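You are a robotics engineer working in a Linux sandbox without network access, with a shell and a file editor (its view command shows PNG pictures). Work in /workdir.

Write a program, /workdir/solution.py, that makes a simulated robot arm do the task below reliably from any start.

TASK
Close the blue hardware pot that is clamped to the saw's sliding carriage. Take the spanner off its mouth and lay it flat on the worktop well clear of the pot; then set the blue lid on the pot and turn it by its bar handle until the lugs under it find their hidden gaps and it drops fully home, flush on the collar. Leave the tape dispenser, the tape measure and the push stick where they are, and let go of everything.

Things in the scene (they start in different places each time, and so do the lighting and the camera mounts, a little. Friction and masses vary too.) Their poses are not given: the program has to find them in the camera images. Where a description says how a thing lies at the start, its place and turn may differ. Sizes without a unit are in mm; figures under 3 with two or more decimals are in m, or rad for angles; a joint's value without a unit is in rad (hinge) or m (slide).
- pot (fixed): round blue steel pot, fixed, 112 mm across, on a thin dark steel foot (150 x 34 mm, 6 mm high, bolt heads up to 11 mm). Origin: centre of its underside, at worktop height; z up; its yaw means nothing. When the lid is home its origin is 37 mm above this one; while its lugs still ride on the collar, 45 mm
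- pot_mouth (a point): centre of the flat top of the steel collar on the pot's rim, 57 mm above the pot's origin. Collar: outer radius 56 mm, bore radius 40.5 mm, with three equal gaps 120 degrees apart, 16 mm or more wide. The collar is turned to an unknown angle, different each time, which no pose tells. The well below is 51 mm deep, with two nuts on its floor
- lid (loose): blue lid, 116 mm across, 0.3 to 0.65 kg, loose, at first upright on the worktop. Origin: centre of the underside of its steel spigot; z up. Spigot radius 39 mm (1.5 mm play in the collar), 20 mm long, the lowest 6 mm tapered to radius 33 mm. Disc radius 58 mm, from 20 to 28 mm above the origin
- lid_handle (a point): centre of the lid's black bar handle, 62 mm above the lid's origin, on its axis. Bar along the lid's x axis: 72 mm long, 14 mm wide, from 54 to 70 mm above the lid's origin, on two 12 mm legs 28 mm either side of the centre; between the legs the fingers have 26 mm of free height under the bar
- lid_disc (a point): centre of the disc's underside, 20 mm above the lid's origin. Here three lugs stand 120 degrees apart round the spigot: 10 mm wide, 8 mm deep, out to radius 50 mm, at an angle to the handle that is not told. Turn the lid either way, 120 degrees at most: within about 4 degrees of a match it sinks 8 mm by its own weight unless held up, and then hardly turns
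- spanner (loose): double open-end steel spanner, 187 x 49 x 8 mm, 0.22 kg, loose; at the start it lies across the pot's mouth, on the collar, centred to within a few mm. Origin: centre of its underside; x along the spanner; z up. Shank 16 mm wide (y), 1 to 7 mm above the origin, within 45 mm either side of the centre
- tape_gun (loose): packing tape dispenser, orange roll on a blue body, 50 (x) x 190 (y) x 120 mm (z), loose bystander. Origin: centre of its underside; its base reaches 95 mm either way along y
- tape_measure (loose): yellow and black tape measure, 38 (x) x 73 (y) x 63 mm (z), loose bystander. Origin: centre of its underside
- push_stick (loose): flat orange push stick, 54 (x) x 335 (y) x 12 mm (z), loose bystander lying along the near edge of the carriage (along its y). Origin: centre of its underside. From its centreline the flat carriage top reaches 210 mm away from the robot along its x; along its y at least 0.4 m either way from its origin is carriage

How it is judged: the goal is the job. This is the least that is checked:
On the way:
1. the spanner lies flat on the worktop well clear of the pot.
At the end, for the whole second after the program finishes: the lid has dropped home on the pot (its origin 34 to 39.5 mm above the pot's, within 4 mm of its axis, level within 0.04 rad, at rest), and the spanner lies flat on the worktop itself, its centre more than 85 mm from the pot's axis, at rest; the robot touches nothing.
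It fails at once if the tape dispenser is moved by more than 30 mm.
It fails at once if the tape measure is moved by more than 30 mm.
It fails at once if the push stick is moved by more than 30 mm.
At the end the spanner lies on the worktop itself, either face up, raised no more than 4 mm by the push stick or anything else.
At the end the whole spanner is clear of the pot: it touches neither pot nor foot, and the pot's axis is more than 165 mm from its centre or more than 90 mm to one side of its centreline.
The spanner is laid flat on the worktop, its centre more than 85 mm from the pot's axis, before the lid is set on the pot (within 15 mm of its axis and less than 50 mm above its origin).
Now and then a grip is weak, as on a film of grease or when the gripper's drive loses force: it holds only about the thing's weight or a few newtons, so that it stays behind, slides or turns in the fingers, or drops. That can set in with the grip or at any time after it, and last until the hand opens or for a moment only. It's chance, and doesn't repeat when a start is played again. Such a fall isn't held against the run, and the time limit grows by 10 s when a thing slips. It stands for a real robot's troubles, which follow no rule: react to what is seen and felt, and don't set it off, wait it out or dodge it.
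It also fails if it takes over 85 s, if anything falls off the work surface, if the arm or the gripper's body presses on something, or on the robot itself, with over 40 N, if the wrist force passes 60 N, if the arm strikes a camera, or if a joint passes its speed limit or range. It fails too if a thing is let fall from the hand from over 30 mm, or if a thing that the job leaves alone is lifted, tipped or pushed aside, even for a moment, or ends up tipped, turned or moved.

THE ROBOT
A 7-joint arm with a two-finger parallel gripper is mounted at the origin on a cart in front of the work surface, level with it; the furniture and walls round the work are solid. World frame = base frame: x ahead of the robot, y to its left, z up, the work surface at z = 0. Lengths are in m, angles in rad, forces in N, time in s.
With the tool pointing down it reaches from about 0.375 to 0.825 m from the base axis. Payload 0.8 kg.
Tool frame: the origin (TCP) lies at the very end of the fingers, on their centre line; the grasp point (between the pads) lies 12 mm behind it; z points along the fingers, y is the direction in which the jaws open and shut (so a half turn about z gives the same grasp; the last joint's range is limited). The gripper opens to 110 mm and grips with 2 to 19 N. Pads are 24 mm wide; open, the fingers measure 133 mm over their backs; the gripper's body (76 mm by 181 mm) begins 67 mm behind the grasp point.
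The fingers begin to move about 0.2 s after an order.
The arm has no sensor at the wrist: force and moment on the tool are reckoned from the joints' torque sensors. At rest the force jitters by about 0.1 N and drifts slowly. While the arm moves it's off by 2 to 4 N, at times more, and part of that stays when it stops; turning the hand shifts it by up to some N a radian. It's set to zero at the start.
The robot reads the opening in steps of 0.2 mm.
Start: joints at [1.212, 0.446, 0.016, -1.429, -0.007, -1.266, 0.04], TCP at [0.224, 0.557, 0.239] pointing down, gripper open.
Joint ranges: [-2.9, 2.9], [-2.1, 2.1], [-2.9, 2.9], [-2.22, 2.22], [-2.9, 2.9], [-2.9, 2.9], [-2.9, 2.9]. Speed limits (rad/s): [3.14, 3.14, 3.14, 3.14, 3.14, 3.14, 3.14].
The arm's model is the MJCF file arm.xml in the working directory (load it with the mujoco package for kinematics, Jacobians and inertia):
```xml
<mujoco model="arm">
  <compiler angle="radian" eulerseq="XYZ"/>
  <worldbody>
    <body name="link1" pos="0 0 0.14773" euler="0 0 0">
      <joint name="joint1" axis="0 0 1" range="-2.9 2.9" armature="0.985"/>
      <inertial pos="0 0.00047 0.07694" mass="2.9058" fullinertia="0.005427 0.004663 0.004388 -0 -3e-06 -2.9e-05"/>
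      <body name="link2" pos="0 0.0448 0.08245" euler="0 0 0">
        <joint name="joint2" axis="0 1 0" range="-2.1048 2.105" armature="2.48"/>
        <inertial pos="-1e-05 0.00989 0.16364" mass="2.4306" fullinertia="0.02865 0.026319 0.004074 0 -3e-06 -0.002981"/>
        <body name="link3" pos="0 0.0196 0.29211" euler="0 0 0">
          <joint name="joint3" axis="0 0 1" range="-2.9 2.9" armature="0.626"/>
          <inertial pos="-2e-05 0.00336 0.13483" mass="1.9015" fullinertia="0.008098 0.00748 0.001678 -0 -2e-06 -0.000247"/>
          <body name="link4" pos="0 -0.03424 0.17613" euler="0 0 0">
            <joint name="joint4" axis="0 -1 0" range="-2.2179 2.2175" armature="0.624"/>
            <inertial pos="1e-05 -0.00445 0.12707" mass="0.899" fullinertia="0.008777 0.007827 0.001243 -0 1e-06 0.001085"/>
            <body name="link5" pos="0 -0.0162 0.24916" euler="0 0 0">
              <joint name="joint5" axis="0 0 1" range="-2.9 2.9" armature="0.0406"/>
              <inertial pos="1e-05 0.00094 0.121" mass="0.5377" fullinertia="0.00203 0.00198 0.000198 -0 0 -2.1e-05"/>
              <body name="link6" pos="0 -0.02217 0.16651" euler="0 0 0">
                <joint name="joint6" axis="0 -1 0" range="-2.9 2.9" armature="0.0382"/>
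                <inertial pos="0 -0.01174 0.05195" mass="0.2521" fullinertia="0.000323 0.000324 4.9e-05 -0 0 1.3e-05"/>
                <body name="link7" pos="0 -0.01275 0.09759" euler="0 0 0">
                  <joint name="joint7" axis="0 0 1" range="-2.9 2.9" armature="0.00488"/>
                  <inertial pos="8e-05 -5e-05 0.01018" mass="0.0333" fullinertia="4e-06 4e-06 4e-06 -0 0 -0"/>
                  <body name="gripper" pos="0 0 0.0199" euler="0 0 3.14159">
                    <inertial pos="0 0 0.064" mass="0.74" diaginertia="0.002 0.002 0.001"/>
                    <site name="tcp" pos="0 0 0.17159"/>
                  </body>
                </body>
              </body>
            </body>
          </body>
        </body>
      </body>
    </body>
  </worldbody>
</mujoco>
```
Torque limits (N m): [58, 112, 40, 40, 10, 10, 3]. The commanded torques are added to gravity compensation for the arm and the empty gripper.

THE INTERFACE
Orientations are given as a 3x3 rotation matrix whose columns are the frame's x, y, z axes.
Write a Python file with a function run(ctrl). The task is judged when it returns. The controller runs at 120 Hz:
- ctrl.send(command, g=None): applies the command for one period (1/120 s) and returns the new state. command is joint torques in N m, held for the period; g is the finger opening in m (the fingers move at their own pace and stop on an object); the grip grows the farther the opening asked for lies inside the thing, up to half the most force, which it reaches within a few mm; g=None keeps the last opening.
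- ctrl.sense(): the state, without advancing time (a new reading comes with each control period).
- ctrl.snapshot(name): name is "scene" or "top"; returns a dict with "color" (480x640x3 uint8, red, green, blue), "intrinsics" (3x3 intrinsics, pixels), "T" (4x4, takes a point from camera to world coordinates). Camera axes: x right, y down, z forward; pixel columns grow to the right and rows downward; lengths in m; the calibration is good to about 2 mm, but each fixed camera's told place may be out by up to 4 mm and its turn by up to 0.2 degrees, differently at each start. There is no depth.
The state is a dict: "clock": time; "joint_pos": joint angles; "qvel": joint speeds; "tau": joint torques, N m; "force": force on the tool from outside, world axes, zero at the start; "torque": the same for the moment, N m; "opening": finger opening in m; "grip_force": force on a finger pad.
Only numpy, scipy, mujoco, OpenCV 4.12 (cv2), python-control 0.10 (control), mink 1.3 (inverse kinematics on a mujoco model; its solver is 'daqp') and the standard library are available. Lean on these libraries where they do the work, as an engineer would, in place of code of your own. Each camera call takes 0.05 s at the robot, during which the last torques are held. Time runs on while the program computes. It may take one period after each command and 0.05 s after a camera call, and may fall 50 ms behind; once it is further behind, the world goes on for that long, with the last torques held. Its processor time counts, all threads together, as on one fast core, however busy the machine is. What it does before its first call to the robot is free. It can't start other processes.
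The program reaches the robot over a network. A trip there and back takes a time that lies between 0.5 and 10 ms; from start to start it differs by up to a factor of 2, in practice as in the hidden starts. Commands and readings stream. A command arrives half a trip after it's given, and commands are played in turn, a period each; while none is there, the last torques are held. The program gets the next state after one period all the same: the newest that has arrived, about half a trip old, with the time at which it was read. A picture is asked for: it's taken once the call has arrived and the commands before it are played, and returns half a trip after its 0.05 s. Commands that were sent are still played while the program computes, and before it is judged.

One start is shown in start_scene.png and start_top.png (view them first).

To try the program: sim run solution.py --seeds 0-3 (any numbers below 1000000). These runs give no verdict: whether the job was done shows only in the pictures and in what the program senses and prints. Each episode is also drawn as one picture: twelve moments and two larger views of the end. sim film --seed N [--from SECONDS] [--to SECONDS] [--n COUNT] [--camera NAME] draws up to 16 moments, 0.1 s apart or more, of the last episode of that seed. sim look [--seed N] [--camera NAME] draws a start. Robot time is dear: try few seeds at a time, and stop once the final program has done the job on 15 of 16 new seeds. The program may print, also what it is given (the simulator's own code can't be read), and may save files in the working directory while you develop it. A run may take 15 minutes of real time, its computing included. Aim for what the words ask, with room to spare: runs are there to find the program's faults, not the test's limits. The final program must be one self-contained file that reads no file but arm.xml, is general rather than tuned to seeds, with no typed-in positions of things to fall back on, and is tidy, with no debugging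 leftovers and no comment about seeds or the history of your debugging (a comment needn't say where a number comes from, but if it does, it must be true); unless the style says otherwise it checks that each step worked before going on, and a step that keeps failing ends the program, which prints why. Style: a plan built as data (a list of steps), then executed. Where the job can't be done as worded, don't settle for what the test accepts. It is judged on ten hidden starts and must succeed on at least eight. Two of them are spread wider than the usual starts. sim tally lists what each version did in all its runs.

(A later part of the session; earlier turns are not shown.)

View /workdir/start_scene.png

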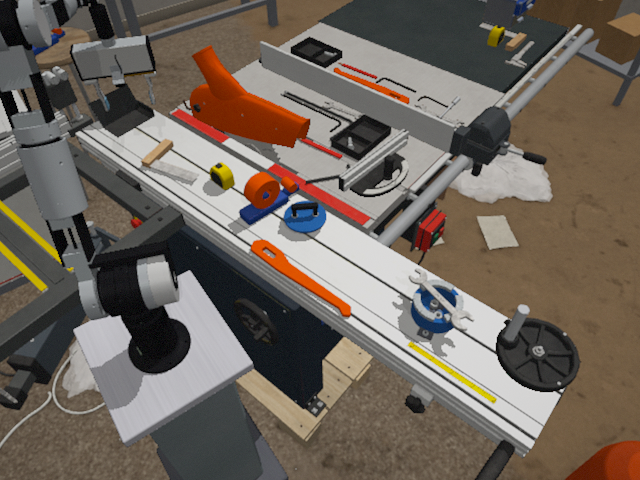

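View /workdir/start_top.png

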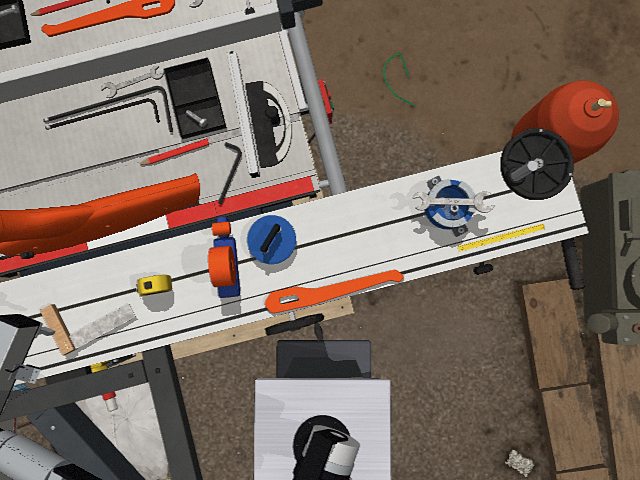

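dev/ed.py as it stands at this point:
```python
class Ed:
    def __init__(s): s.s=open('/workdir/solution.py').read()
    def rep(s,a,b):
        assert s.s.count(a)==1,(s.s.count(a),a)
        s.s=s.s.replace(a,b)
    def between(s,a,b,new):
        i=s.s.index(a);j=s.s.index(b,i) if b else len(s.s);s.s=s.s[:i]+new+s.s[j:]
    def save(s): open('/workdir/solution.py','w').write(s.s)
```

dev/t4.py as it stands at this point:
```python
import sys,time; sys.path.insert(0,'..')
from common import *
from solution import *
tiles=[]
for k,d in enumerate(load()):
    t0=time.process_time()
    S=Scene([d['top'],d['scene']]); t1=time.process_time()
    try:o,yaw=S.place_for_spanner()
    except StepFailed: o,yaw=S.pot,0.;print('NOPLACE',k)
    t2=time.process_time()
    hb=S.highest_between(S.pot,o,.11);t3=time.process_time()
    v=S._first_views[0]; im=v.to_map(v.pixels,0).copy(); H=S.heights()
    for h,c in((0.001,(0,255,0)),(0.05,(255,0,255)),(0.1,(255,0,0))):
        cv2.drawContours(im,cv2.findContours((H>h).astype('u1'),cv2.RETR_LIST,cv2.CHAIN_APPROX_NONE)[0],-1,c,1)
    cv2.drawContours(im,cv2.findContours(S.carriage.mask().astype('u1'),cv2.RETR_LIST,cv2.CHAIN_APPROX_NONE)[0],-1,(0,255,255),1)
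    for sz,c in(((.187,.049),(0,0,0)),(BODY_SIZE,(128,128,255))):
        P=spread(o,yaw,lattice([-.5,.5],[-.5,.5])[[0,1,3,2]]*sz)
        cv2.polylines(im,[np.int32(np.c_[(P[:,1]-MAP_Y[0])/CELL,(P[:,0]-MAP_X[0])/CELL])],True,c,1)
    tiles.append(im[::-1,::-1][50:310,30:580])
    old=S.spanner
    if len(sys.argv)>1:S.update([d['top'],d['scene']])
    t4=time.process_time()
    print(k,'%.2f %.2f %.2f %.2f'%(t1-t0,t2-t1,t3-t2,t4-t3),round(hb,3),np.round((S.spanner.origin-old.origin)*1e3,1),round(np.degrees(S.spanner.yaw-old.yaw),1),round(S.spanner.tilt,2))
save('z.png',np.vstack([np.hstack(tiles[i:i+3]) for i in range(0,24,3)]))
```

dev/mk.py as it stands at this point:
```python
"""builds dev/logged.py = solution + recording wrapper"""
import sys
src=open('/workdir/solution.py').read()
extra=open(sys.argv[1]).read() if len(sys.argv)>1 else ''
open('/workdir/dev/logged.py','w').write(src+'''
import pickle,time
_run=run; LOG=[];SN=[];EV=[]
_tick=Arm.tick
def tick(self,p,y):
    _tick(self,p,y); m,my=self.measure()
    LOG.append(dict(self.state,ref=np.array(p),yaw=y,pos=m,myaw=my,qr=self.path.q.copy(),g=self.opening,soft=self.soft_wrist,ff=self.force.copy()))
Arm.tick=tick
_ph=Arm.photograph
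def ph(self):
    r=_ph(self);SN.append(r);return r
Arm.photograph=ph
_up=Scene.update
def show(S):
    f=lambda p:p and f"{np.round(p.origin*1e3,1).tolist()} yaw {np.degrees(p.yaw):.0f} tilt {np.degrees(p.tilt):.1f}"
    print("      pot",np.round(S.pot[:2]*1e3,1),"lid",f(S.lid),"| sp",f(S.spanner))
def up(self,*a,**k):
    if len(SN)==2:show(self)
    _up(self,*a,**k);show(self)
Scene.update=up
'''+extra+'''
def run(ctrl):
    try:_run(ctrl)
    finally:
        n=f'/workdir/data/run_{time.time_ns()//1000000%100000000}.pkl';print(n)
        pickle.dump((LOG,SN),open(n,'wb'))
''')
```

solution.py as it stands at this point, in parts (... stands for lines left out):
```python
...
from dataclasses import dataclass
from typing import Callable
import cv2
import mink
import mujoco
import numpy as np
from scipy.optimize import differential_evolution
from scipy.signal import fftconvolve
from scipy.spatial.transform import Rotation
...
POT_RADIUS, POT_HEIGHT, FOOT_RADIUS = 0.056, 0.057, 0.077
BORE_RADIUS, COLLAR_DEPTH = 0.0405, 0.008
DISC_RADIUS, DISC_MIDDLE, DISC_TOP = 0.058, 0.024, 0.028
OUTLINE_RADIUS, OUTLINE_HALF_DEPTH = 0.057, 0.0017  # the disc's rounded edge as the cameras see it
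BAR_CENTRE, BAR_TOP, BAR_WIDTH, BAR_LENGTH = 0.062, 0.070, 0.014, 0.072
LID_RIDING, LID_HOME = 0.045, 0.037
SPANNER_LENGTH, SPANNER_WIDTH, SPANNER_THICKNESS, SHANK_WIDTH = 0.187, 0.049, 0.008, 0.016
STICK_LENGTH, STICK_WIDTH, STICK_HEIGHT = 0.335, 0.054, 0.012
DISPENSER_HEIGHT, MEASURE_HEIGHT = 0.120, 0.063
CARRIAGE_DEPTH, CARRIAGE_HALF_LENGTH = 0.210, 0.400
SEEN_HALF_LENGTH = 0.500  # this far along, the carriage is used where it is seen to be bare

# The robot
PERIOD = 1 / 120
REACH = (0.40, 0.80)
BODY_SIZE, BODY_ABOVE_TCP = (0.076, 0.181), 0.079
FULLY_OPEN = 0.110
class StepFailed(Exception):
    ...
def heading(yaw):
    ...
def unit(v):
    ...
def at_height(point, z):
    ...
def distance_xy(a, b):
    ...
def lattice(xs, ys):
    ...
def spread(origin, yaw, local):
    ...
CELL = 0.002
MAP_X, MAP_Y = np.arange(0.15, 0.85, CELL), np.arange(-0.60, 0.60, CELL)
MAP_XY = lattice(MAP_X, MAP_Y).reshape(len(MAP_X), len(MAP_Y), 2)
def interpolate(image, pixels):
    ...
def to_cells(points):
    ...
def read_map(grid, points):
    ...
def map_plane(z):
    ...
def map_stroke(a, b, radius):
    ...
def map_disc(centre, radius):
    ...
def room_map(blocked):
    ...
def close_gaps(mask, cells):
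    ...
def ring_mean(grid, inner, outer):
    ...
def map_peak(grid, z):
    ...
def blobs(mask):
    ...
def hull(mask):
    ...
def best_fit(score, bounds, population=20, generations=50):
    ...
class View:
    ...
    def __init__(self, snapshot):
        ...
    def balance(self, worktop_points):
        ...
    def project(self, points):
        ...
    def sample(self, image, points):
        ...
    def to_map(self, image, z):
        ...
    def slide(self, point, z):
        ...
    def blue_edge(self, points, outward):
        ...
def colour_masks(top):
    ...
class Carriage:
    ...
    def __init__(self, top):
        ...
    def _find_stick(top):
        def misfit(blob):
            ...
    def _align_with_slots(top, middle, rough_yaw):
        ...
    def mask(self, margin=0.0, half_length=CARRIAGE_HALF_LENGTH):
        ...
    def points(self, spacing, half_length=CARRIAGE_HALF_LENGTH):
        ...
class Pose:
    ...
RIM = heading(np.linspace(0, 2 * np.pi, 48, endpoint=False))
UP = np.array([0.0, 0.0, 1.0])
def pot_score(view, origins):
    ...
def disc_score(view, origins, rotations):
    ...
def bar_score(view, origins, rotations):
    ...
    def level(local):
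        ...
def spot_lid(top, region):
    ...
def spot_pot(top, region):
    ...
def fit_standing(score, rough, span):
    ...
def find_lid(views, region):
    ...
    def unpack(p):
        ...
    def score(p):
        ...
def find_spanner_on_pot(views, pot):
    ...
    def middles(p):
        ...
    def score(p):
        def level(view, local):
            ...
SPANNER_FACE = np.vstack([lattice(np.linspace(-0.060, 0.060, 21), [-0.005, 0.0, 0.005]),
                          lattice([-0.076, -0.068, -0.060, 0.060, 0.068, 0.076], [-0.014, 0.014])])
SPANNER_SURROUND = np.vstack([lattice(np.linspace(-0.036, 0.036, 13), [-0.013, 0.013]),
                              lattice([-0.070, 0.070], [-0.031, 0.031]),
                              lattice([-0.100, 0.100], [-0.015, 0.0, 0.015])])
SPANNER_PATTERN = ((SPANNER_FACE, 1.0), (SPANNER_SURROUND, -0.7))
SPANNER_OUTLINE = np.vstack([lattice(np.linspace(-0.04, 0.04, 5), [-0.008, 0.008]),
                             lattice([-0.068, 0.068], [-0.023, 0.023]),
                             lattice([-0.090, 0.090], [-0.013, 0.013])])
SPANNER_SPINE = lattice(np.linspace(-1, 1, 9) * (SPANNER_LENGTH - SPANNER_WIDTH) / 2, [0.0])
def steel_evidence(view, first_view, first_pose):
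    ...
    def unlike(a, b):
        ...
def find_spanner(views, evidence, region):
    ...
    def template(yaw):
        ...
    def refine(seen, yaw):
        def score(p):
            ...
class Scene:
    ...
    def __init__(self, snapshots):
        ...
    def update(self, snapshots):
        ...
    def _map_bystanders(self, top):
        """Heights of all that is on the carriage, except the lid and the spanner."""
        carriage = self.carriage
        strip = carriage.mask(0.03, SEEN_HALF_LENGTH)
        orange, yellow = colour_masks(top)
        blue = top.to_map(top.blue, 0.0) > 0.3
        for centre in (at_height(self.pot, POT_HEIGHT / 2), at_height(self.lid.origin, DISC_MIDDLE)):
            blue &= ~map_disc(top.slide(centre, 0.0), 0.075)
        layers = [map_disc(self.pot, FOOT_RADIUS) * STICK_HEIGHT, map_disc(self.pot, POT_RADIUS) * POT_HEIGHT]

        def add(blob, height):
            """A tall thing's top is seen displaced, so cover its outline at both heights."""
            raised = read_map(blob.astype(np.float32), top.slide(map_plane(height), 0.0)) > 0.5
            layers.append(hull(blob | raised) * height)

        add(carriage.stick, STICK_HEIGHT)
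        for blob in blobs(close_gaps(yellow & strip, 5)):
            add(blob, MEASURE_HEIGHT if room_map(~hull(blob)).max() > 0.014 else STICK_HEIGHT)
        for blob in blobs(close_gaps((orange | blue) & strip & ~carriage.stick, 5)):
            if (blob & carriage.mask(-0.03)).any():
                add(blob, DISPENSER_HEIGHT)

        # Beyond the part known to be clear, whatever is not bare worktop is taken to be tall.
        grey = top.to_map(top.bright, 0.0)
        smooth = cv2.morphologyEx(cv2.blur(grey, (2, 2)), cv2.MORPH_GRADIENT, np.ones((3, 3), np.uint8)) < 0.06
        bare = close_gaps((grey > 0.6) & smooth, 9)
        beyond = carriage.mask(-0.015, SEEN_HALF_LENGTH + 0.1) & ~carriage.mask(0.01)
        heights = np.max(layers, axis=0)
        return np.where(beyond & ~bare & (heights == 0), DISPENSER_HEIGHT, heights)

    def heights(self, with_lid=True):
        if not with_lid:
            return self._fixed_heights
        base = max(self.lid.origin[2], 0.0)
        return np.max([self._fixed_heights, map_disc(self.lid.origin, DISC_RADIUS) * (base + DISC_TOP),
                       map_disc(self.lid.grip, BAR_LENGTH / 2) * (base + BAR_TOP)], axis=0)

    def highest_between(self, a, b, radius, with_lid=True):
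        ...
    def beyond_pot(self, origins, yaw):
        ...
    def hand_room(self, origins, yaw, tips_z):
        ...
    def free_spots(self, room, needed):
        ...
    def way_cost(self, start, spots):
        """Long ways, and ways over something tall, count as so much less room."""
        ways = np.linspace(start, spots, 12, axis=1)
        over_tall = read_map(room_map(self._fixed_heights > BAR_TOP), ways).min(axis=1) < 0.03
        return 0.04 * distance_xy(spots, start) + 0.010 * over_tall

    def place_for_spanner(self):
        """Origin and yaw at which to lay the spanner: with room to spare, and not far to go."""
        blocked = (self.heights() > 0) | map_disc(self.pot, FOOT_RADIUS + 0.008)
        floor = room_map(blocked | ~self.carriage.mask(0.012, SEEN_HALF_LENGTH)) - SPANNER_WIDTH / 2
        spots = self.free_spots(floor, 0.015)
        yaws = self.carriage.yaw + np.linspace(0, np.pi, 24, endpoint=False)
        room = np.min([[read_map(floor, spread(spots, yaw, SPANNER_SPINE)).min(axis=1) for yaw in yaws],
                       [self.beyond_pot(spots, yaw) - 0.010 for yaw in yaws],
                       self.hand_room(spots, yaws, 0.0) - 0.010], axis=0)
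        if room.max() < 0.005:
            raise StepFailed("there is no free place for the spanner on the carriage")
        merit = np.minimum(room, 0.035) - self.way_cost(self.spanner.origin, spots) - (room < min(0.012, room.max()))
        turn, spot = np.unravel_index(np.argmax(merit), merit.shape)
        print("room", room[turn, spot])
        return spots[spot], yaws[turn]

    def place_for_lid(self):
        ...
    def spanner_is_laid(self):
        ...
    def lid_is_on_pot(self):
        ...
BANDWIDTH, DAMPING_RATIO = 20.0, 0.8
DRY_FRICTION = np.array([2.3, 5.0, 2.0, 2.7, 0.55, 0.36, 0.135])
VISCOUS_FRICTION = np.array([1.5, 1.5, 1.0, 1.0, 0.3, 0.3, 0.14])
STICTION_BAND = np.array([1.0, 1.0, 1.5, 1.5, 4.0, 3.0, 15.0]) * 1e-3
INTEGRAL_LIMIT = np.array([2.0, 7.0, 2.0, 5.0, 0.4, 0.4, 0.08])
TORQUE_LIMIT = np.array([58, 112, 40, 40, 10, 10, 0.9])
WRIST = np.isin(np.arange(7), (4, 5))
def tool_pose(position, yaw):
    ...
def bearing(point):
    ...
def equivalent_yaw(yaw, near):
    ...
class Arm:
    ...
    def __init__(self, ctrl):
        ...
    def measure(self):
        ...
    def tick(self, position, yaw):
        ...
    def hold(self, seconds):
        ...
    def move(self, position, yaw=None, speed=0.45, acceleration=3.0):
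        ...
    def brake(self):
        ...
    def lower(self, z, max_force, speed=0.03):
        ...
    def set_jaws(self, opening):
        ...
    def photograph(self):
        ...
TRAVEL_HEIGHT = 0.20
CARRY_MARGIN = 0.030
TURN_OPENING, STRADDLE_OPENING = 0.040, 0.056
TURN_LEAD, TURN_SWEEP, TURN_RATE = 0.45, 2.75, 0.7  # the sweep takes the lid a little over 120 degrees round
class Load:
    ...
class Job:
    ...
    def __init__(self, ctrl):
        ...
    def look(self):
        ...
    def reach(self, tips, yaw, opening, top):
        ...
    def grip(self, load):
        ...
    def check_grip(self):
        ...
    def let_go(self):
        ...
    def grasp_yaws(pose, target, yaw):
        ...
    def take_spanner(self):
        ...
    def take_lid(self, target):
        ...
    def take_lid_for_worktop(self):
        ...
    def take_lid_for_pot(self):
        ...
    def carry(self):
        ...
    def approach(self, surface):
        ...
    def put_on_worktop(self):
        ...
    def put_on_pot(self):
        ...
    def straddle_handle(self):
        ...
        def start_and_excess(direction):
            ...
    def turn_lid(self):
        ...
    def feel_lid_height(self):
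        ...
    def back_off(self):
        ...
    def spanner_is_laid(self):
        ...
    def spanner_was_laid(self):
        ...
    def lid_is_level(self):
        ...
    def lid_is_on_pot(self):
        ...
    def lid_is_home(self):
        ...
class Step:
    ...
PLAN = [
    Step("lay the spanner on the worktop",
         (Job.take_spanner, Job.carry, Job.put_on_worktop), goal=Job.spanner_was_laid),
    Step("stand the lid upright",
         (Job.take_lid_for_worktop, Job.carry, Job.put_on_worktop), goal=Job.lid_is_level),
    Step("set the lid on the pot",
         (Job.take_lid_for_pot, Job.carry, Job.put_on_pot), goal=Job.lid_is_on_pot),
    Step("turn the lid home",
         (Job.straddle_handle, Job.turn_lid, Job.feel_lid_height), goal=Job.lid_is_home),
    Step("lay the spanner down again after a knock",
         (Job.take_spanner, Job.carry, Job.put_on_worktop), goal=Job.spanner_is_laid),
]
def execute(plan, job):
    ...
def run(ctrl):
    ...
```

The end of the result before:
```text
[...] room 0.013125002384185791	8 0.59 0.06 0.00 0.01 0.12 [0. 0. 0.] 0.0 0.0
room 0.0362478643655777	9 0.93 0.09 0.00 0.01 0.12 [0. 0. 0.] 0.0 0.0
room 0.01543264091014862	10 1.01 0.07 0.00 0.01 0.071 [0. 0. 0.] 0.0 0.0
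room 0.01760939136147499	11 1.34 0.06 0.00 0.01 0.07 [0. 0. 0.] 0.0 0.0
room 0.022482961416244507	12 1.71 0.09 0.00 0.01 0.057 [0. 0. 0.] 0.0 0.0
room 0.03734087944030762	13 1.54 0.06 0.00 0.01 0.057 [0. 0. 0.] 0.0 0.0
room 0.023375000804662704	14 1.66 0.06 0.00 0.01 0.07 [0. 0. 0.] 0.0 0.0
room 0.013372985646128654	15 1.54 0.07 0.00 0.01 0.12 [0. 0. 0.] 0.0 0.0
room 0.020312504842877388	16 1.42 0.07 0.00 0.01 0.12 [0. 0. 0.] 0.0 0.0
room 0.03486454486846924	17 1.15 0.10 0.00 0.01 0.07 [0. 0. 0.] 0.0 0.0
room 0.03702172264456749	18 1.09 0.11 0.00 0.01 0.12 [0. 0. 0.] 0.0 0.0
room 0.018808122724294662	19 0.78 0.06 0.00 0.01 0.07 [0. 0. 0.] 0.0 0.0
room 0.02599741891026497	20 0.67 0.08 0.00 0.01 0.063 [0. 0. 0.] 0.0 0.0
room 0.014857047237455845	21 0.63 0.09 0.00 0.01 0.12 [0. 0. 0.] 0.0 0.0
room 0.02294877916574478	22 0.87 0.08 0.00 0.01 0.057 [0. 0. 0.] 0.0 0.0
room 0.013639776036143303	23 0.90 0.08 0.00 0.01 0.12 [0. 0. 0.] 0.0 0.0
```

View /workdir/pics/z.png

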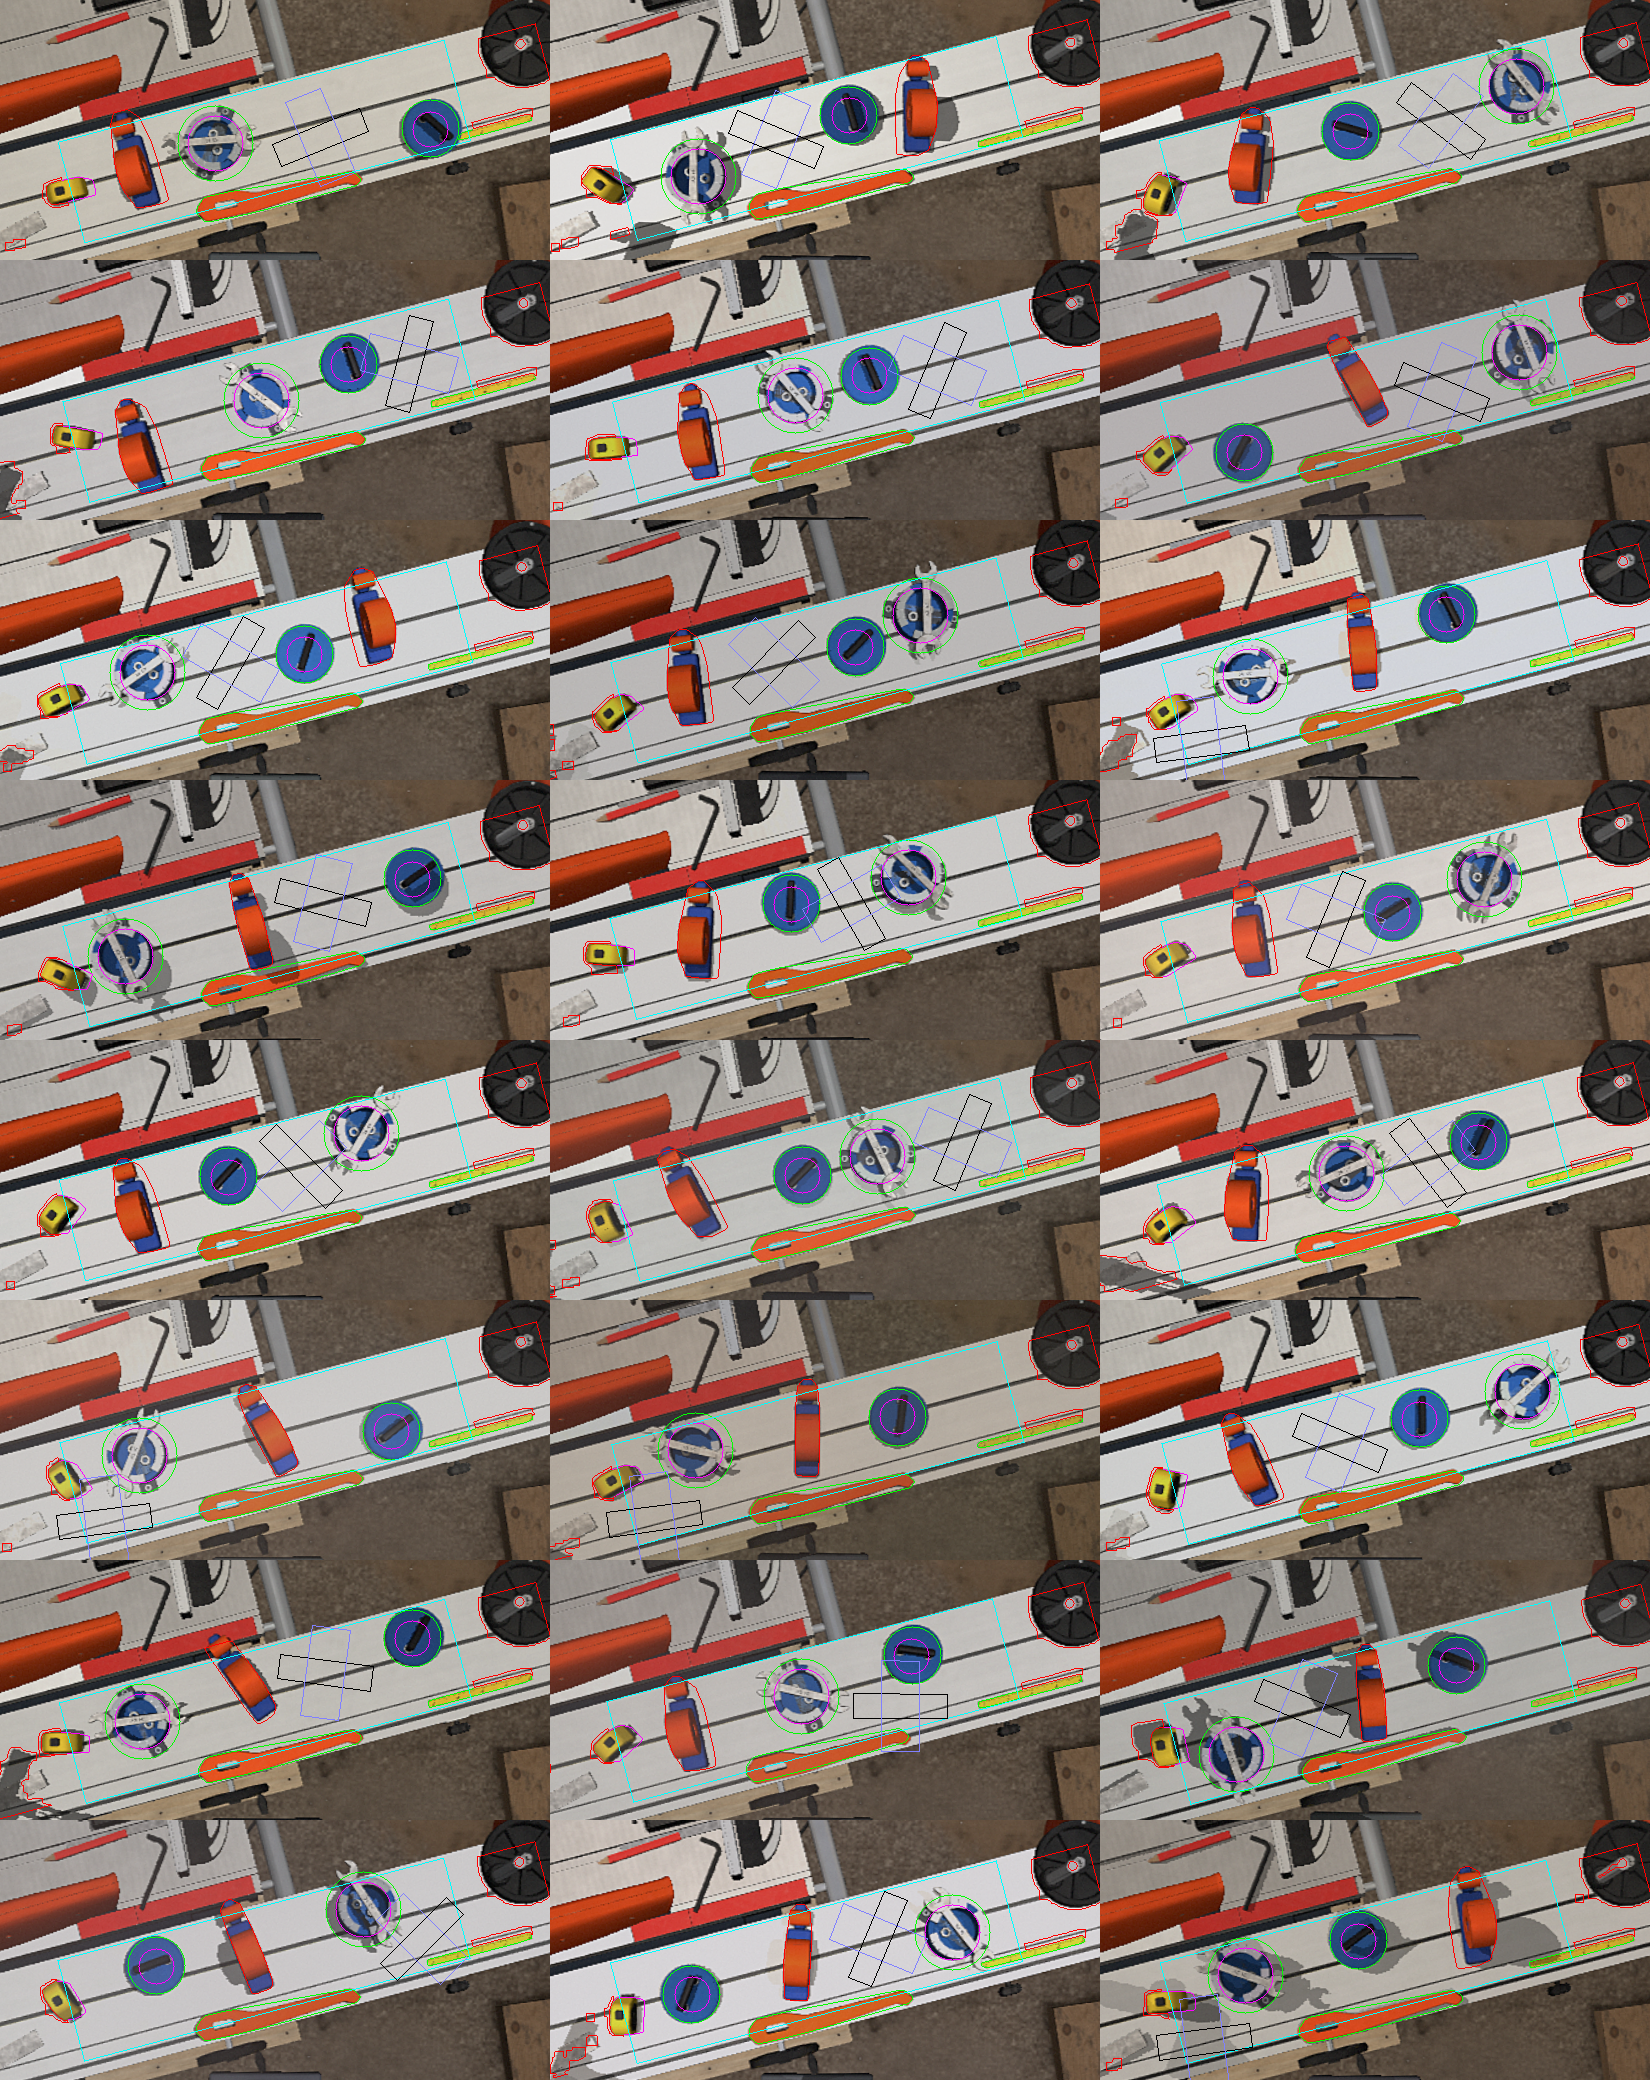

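```bash
cd /workdir/dev; python - <<'E'
from ed import Ed
e=Ed()
e.rep("SEEN_HALF_LENGTH = 0.500","SEEN_HALF_LENGTH = 0.450")
e.between("        grey = top.to_map(top.bright, 0.0)","    def heights",'''        bare = close_gaps(top.to_map(top.bright, 0.0) > 0.65, 7)
        known = room_map(np.any(layers, axis=0)) < 0.008
        beyond = carriage.mask(-0.015, SEEN_HALF_LENGTH + 0.15) & ~carriage.mask(0.01)
        return np.max([*layers, (beyond & ~bare & ~known) * DISPENSER_HEIGHT], axis=0)

''')
e.rep("strip = carriage.mask(0.03, SEEN_HALF_LENGTH)","strip = carriage.mask(0.03, SEEN_HALF_LENGTH + 0.1)")
e.rep("        blocked = (self.heights() > 0) | map_disc(self.pot, FOOT_RADIUS + 0.008)\n","        blocked = (self.heights() > 0) | (room_map(self._fixed_heights > 0) < 0.006)\n")
e.rep("""        if room.max() < 0.005:""","""        if room.max() < 0.002:""")
e.rep("merit = np.minimum(room, 0.035) - self.way_cost(self.spanner.origin, spots) - (room < min(0.012, room.max()))",
"merit = -np.maximum(0.032 - room, 0) ** 2 / 0.012 - self.way_cost(self.spanner.origin, spots) - (room < 0.002)")
e.rep('"""Long ways, and ways over something tall, count as so much less room."""','"""Penalty, in m of room, for long ways and for ways over something tall."""')
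e.save()
E
OMP_NUM_THREADS=1 python t4.py | paste - - | cut -c1-60; cd ..; python dev/mk.py; sim run dev/logged.py --seeds 1-4
```

View /workdir/pics/z.png

```text
room 0.03087952936907496	0 2.06 0.09 0.00 0.01 0.057 [0. 0. 
room 0.027744360059331237	1 1.03 0.07 0.00 0.01 0.057 [0. 0.
room 0.03284802660346031	2 0.98 0.06 0.00 0.01 0.057 [0. 0. 
room 0.0330994538962841	3 1.12 0.07 0.00 0.01 0.07 [0. 0. 0.
room 0.032091785222291946	4 1.10 0.08 0.00 0.01 0.07 [0. 0. 
room 0.028911150991916656	5 0.97 0.08 0.00 0.01 0.057 [0. 0.
room 0.023220844566822052	6 0.83 0.08 0.00 0.01 0.07 [0. 0. 
room 0.03267750144004822	7 1.03 0.08 0.00 0.01 0.07 [0. 0. 0
room 0.031047265976667404	8 0.74 0.08 0.00 0.01 0.12 [0. 0. 
room 0.030710985884070396	9 0.73 0.08 0.00 0.01 0.12 [0. 0. 
room 0.02369268611073494	10 0.87 0.06 0.00 0.01 0.12 [0. 0. 
room 0.01817629300057888	11 0.84 0.06 0.00 0.01 0.12 [0. 0. 
room 0.023139221593737602	12 1.00 0.06 0.00 0.01 0.07 [0. 0.
room 0.03252305090427399	13 0.98 0.07 0.00 0.01 0.057 [0. 0.
room 0.023150769993662834	14 1.25 0.05 0.00 0.01 0.07 [0. 0.
room 0.02858574502170086	15 1.18 0.08 0.00 0.01 0.12 [0. 0. 
room 0.01925000362098217	16 0.96 0.08 0.00 0.01 0.12 [0. 0. 
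room 0.030193371698260307	17 0.74 0.06 0.00 0.01 0.07 [0. 0.
room 0.03308291733264923	18 0.69 0.07 0.00 0.01 0.12 [0. 0. 
room 0.02708721160888672	19 0.68 0.06 0.00 0.01 0.07 [0. 0. 
room 0.025623131543397903	20 0.67 0.07 0.00 0.01 0.063 [0. 0
room 0.019968602806329727	21 0.66 0.07 0.00 0.01 0.12 [0. 0.
room 0.02289889007806778	22 0.68 0.06 0.00 0.01 0.057 [0. 0.
room 0.014612347818911076	23 0.75 0.06 0.00 0.01 0.12 [0. 0.
seed 1: ran (50.33 s, 2.97 s of it while the program computed)
  peaks (forces smoothed over 0.04 s; joint_speed as a share of its limit): {'wrist_N': 7.7, 'joint_speed': 0.8}
  printed:
      0.0 s: lay the spanner on the worktop
    room 0.030885108170178456
      4.6 s: the spanner slipped out of the fingers
          pot [461.9 108.9] lid [491.3, -321.0, -2.3] yaw 49 tilt 1.2 | sp [463.6, 109.1, 57.0] yaw 95 tilt 0.0
    spanner quality 1.8245883143110166
          pot [461.9 108.9] lid [491.3, -321.0, -2.2] yaw 49 tilt 1.2 | sp [463.9, 109.2, 56.5] yaw 96 tilt 0.0
      7.1 s: lay the spanner on the worktop
    room 0.030885108170178456
     11.5 s: the spanner slipped out of the fingers
    spanner quality 1.8202666109973054
          pot [461.9 108.9] lid [491.3, -321.0, -2.3] yaw 49 tilt 1.2 | sp [464.0, 109.1, 56.8] yaw 96 tilt 0.0
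     13.9 s: lay the spanner on the worktop
    room 0.030885108170178456
    spanner quality 1.7943468866034757
          pot [461.9 108.9] lid [491.4, -321.1, -2.4] yaw 49 tilt 1.4 | sp [502.7, -77.3, -5.7] yaw 60 tilt 2.7
     23.6 s: set the lid on the pot
    spanner quality 1.8125271051702923
          pot [461.9 108.9] lid [460.7, 109.6, 44.0] yaw 51 tilt 0.4 | sp [502.7, -77.3, -5.6] yaw 60 tilt 2.3
     35.1 s: turn the lid home
    lid height 37.0 mm True
    spanner quality 1.8112614946322418
          pot [461.9 108.9] lid [462.8, 108.5, 36.7] yaw 117 tilt 1.7 | sp [499.1, -81.9, 1.9] yaw 60 tilt 1.9
    Done: the spanner is laid aside and the lid is home.
    /workdir/data/run_19005249.pkl
seed 2: ran (35.39 s, 2.77 s of it while the program computed)
  peaks (forces smoothed over 0.04 s; joint_speed as a share of its limit): {'wrist_N': 8.07, 'joint_speed': 0.81}
  printed:
      0.0 s: lay the spanner on the worktop
    room 0.027688888010215164
          pot [396.5 242.2] lid [517.4, -58.6, -1.3] yaw 16 tilt 0.6 | sp [396.5, 242.0, 57.0] yaw 1 tilt 0.0
    spanner quality 1.7280189371471488
          pot [396.5 242.2] lid [517.6, -58.7, -1.6] yaw 17 tilt 0.4 | sp [468.3, 85.3, 10.6] yaw 69 tilt 2.3
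      9.9 s: set the lid on the pot
    spanner quality 1.7388711250428726
          pot [396.5 242.2] lid [395.0, 243.2, 43.9] yaw -164 tilt 1.0 | sp [473.2, 94.5, -0.8] yaw 68 tilt 1.7
     20.7 s: turn the lid home
    lid height 37.0 mm True
    spanner quality 1.736555958186151
          pot [396.5 242.2] lid [396.3, 241.6, 36.0] yaw 102 tilt 0.1 | sp [470.2, 89.0, 6.1] yaw 68 tilt 2.2
    Done: the spanner is laid aside and the lid is home.
    /workdir/data/run_18962401.pkl
seed 3: ran (38.9 s, 2.38 s of it while the program computed)
  peaks (forces smoothed over 0.04 s; joint_speed as a share of its limit): {'wrist_N': 8.51, 'joint_speed': 0.66}
  printed:
      0.0 s: lay the spanner on the worktop
    room 0.0330994538962841
          pot [468.8  15.8] lid [539.7, -158.4, -0.6] yaw 21 tilt 0.8 | sp [468.6, 15.9, 57.0] yaw 52 tilt 0.0
    spanner quality 1.759514586742698
          pot [468.8  15.8] lid [539.6, -158.3, -0.5] yaw 21 tilt 0.7 | sp [546.7, -282.2, -3.0] yaw 165 tilt 0.1
     11.2 s: set the lid on the pot
    spanner quality 1.7940633562244335
          pot [468.8  15.8] lid [469.4, 14.2, 44.1] yaw 20 tilt 0.7 | sp [547.7, -282.4, -2.9] yaw 166 tilt 0.1
     22.3 s: turn the lid home
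    lid height 37.0 mm True
    spanner quality 1.7902228369233224
          pot [468.8  15.8] lid [469.6, 16.0, 35.7] yaw 102 tilt 0.7 | sp [547.5, -282.3, -3.0] yaw 165 tilt 0.2
    Done: the spanner is laid aside and the lid is home.
    /workdir/data/run_18971932.pkl
seed 4: ran (35.23 s, 2.19 s of it while the program computed)
  peaks (forces smoothed over 0.04 s; joint_speed as a share of its limit): {'wrist_N': 5.66, 'joint_speed': 0.97}
  printed:
      0.0 s: lay the spanner on the worktop
    room 0.023193223401904106
          pot [444.2 244.5] lid [480.2, -69.7, -1.3] yaw 162 tilt 0.2 | sp [442.5, 243.4, 57.0] yaw 126 tilt 0.0
    spanner quality 1.2699147932252504
          pot [444.2 244.5] lid [480.2, -69.7, -1.3] yaw 162 tilt 0.2 | sp [467.7, 67.4, -6.0] yaw 142 tilt 0.7
     11.4 s: set the lid on the pot
    spanner quality 1.2719928270306948
          pot [444.2 244.5] lid [443.7, 244.1, 44.4] yaw 160 tilt 2.0 | sp [467.2, 67.5, -0.4] yaw 142 tilt 0.0
     22.7 s: turn the lid home
    lid height 37.0 mm True
    spanner quality 1.2766206255841088
          pot [444.2 244.5] lid [444.1, 244.3, 35.3] yaw 97 tilt 1.1 | sp [467.2, 67.4, -0.3] yaw 142 tilt 0.1
    Done: the spanner is laid aside and the lid is home.
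    /workdir/data/run_18958642.pkl
seed 1 drawn, picture: /workdir/pics/film_30_1.png
seed 2 drawn, picture: /workdir/pics/film_30_2.png
seed 3 drawn, picture: /workdir/pics/film_30_3.png
seed 4 drawn, picture: /workdir/pics/film_30_4.png
4 run
```

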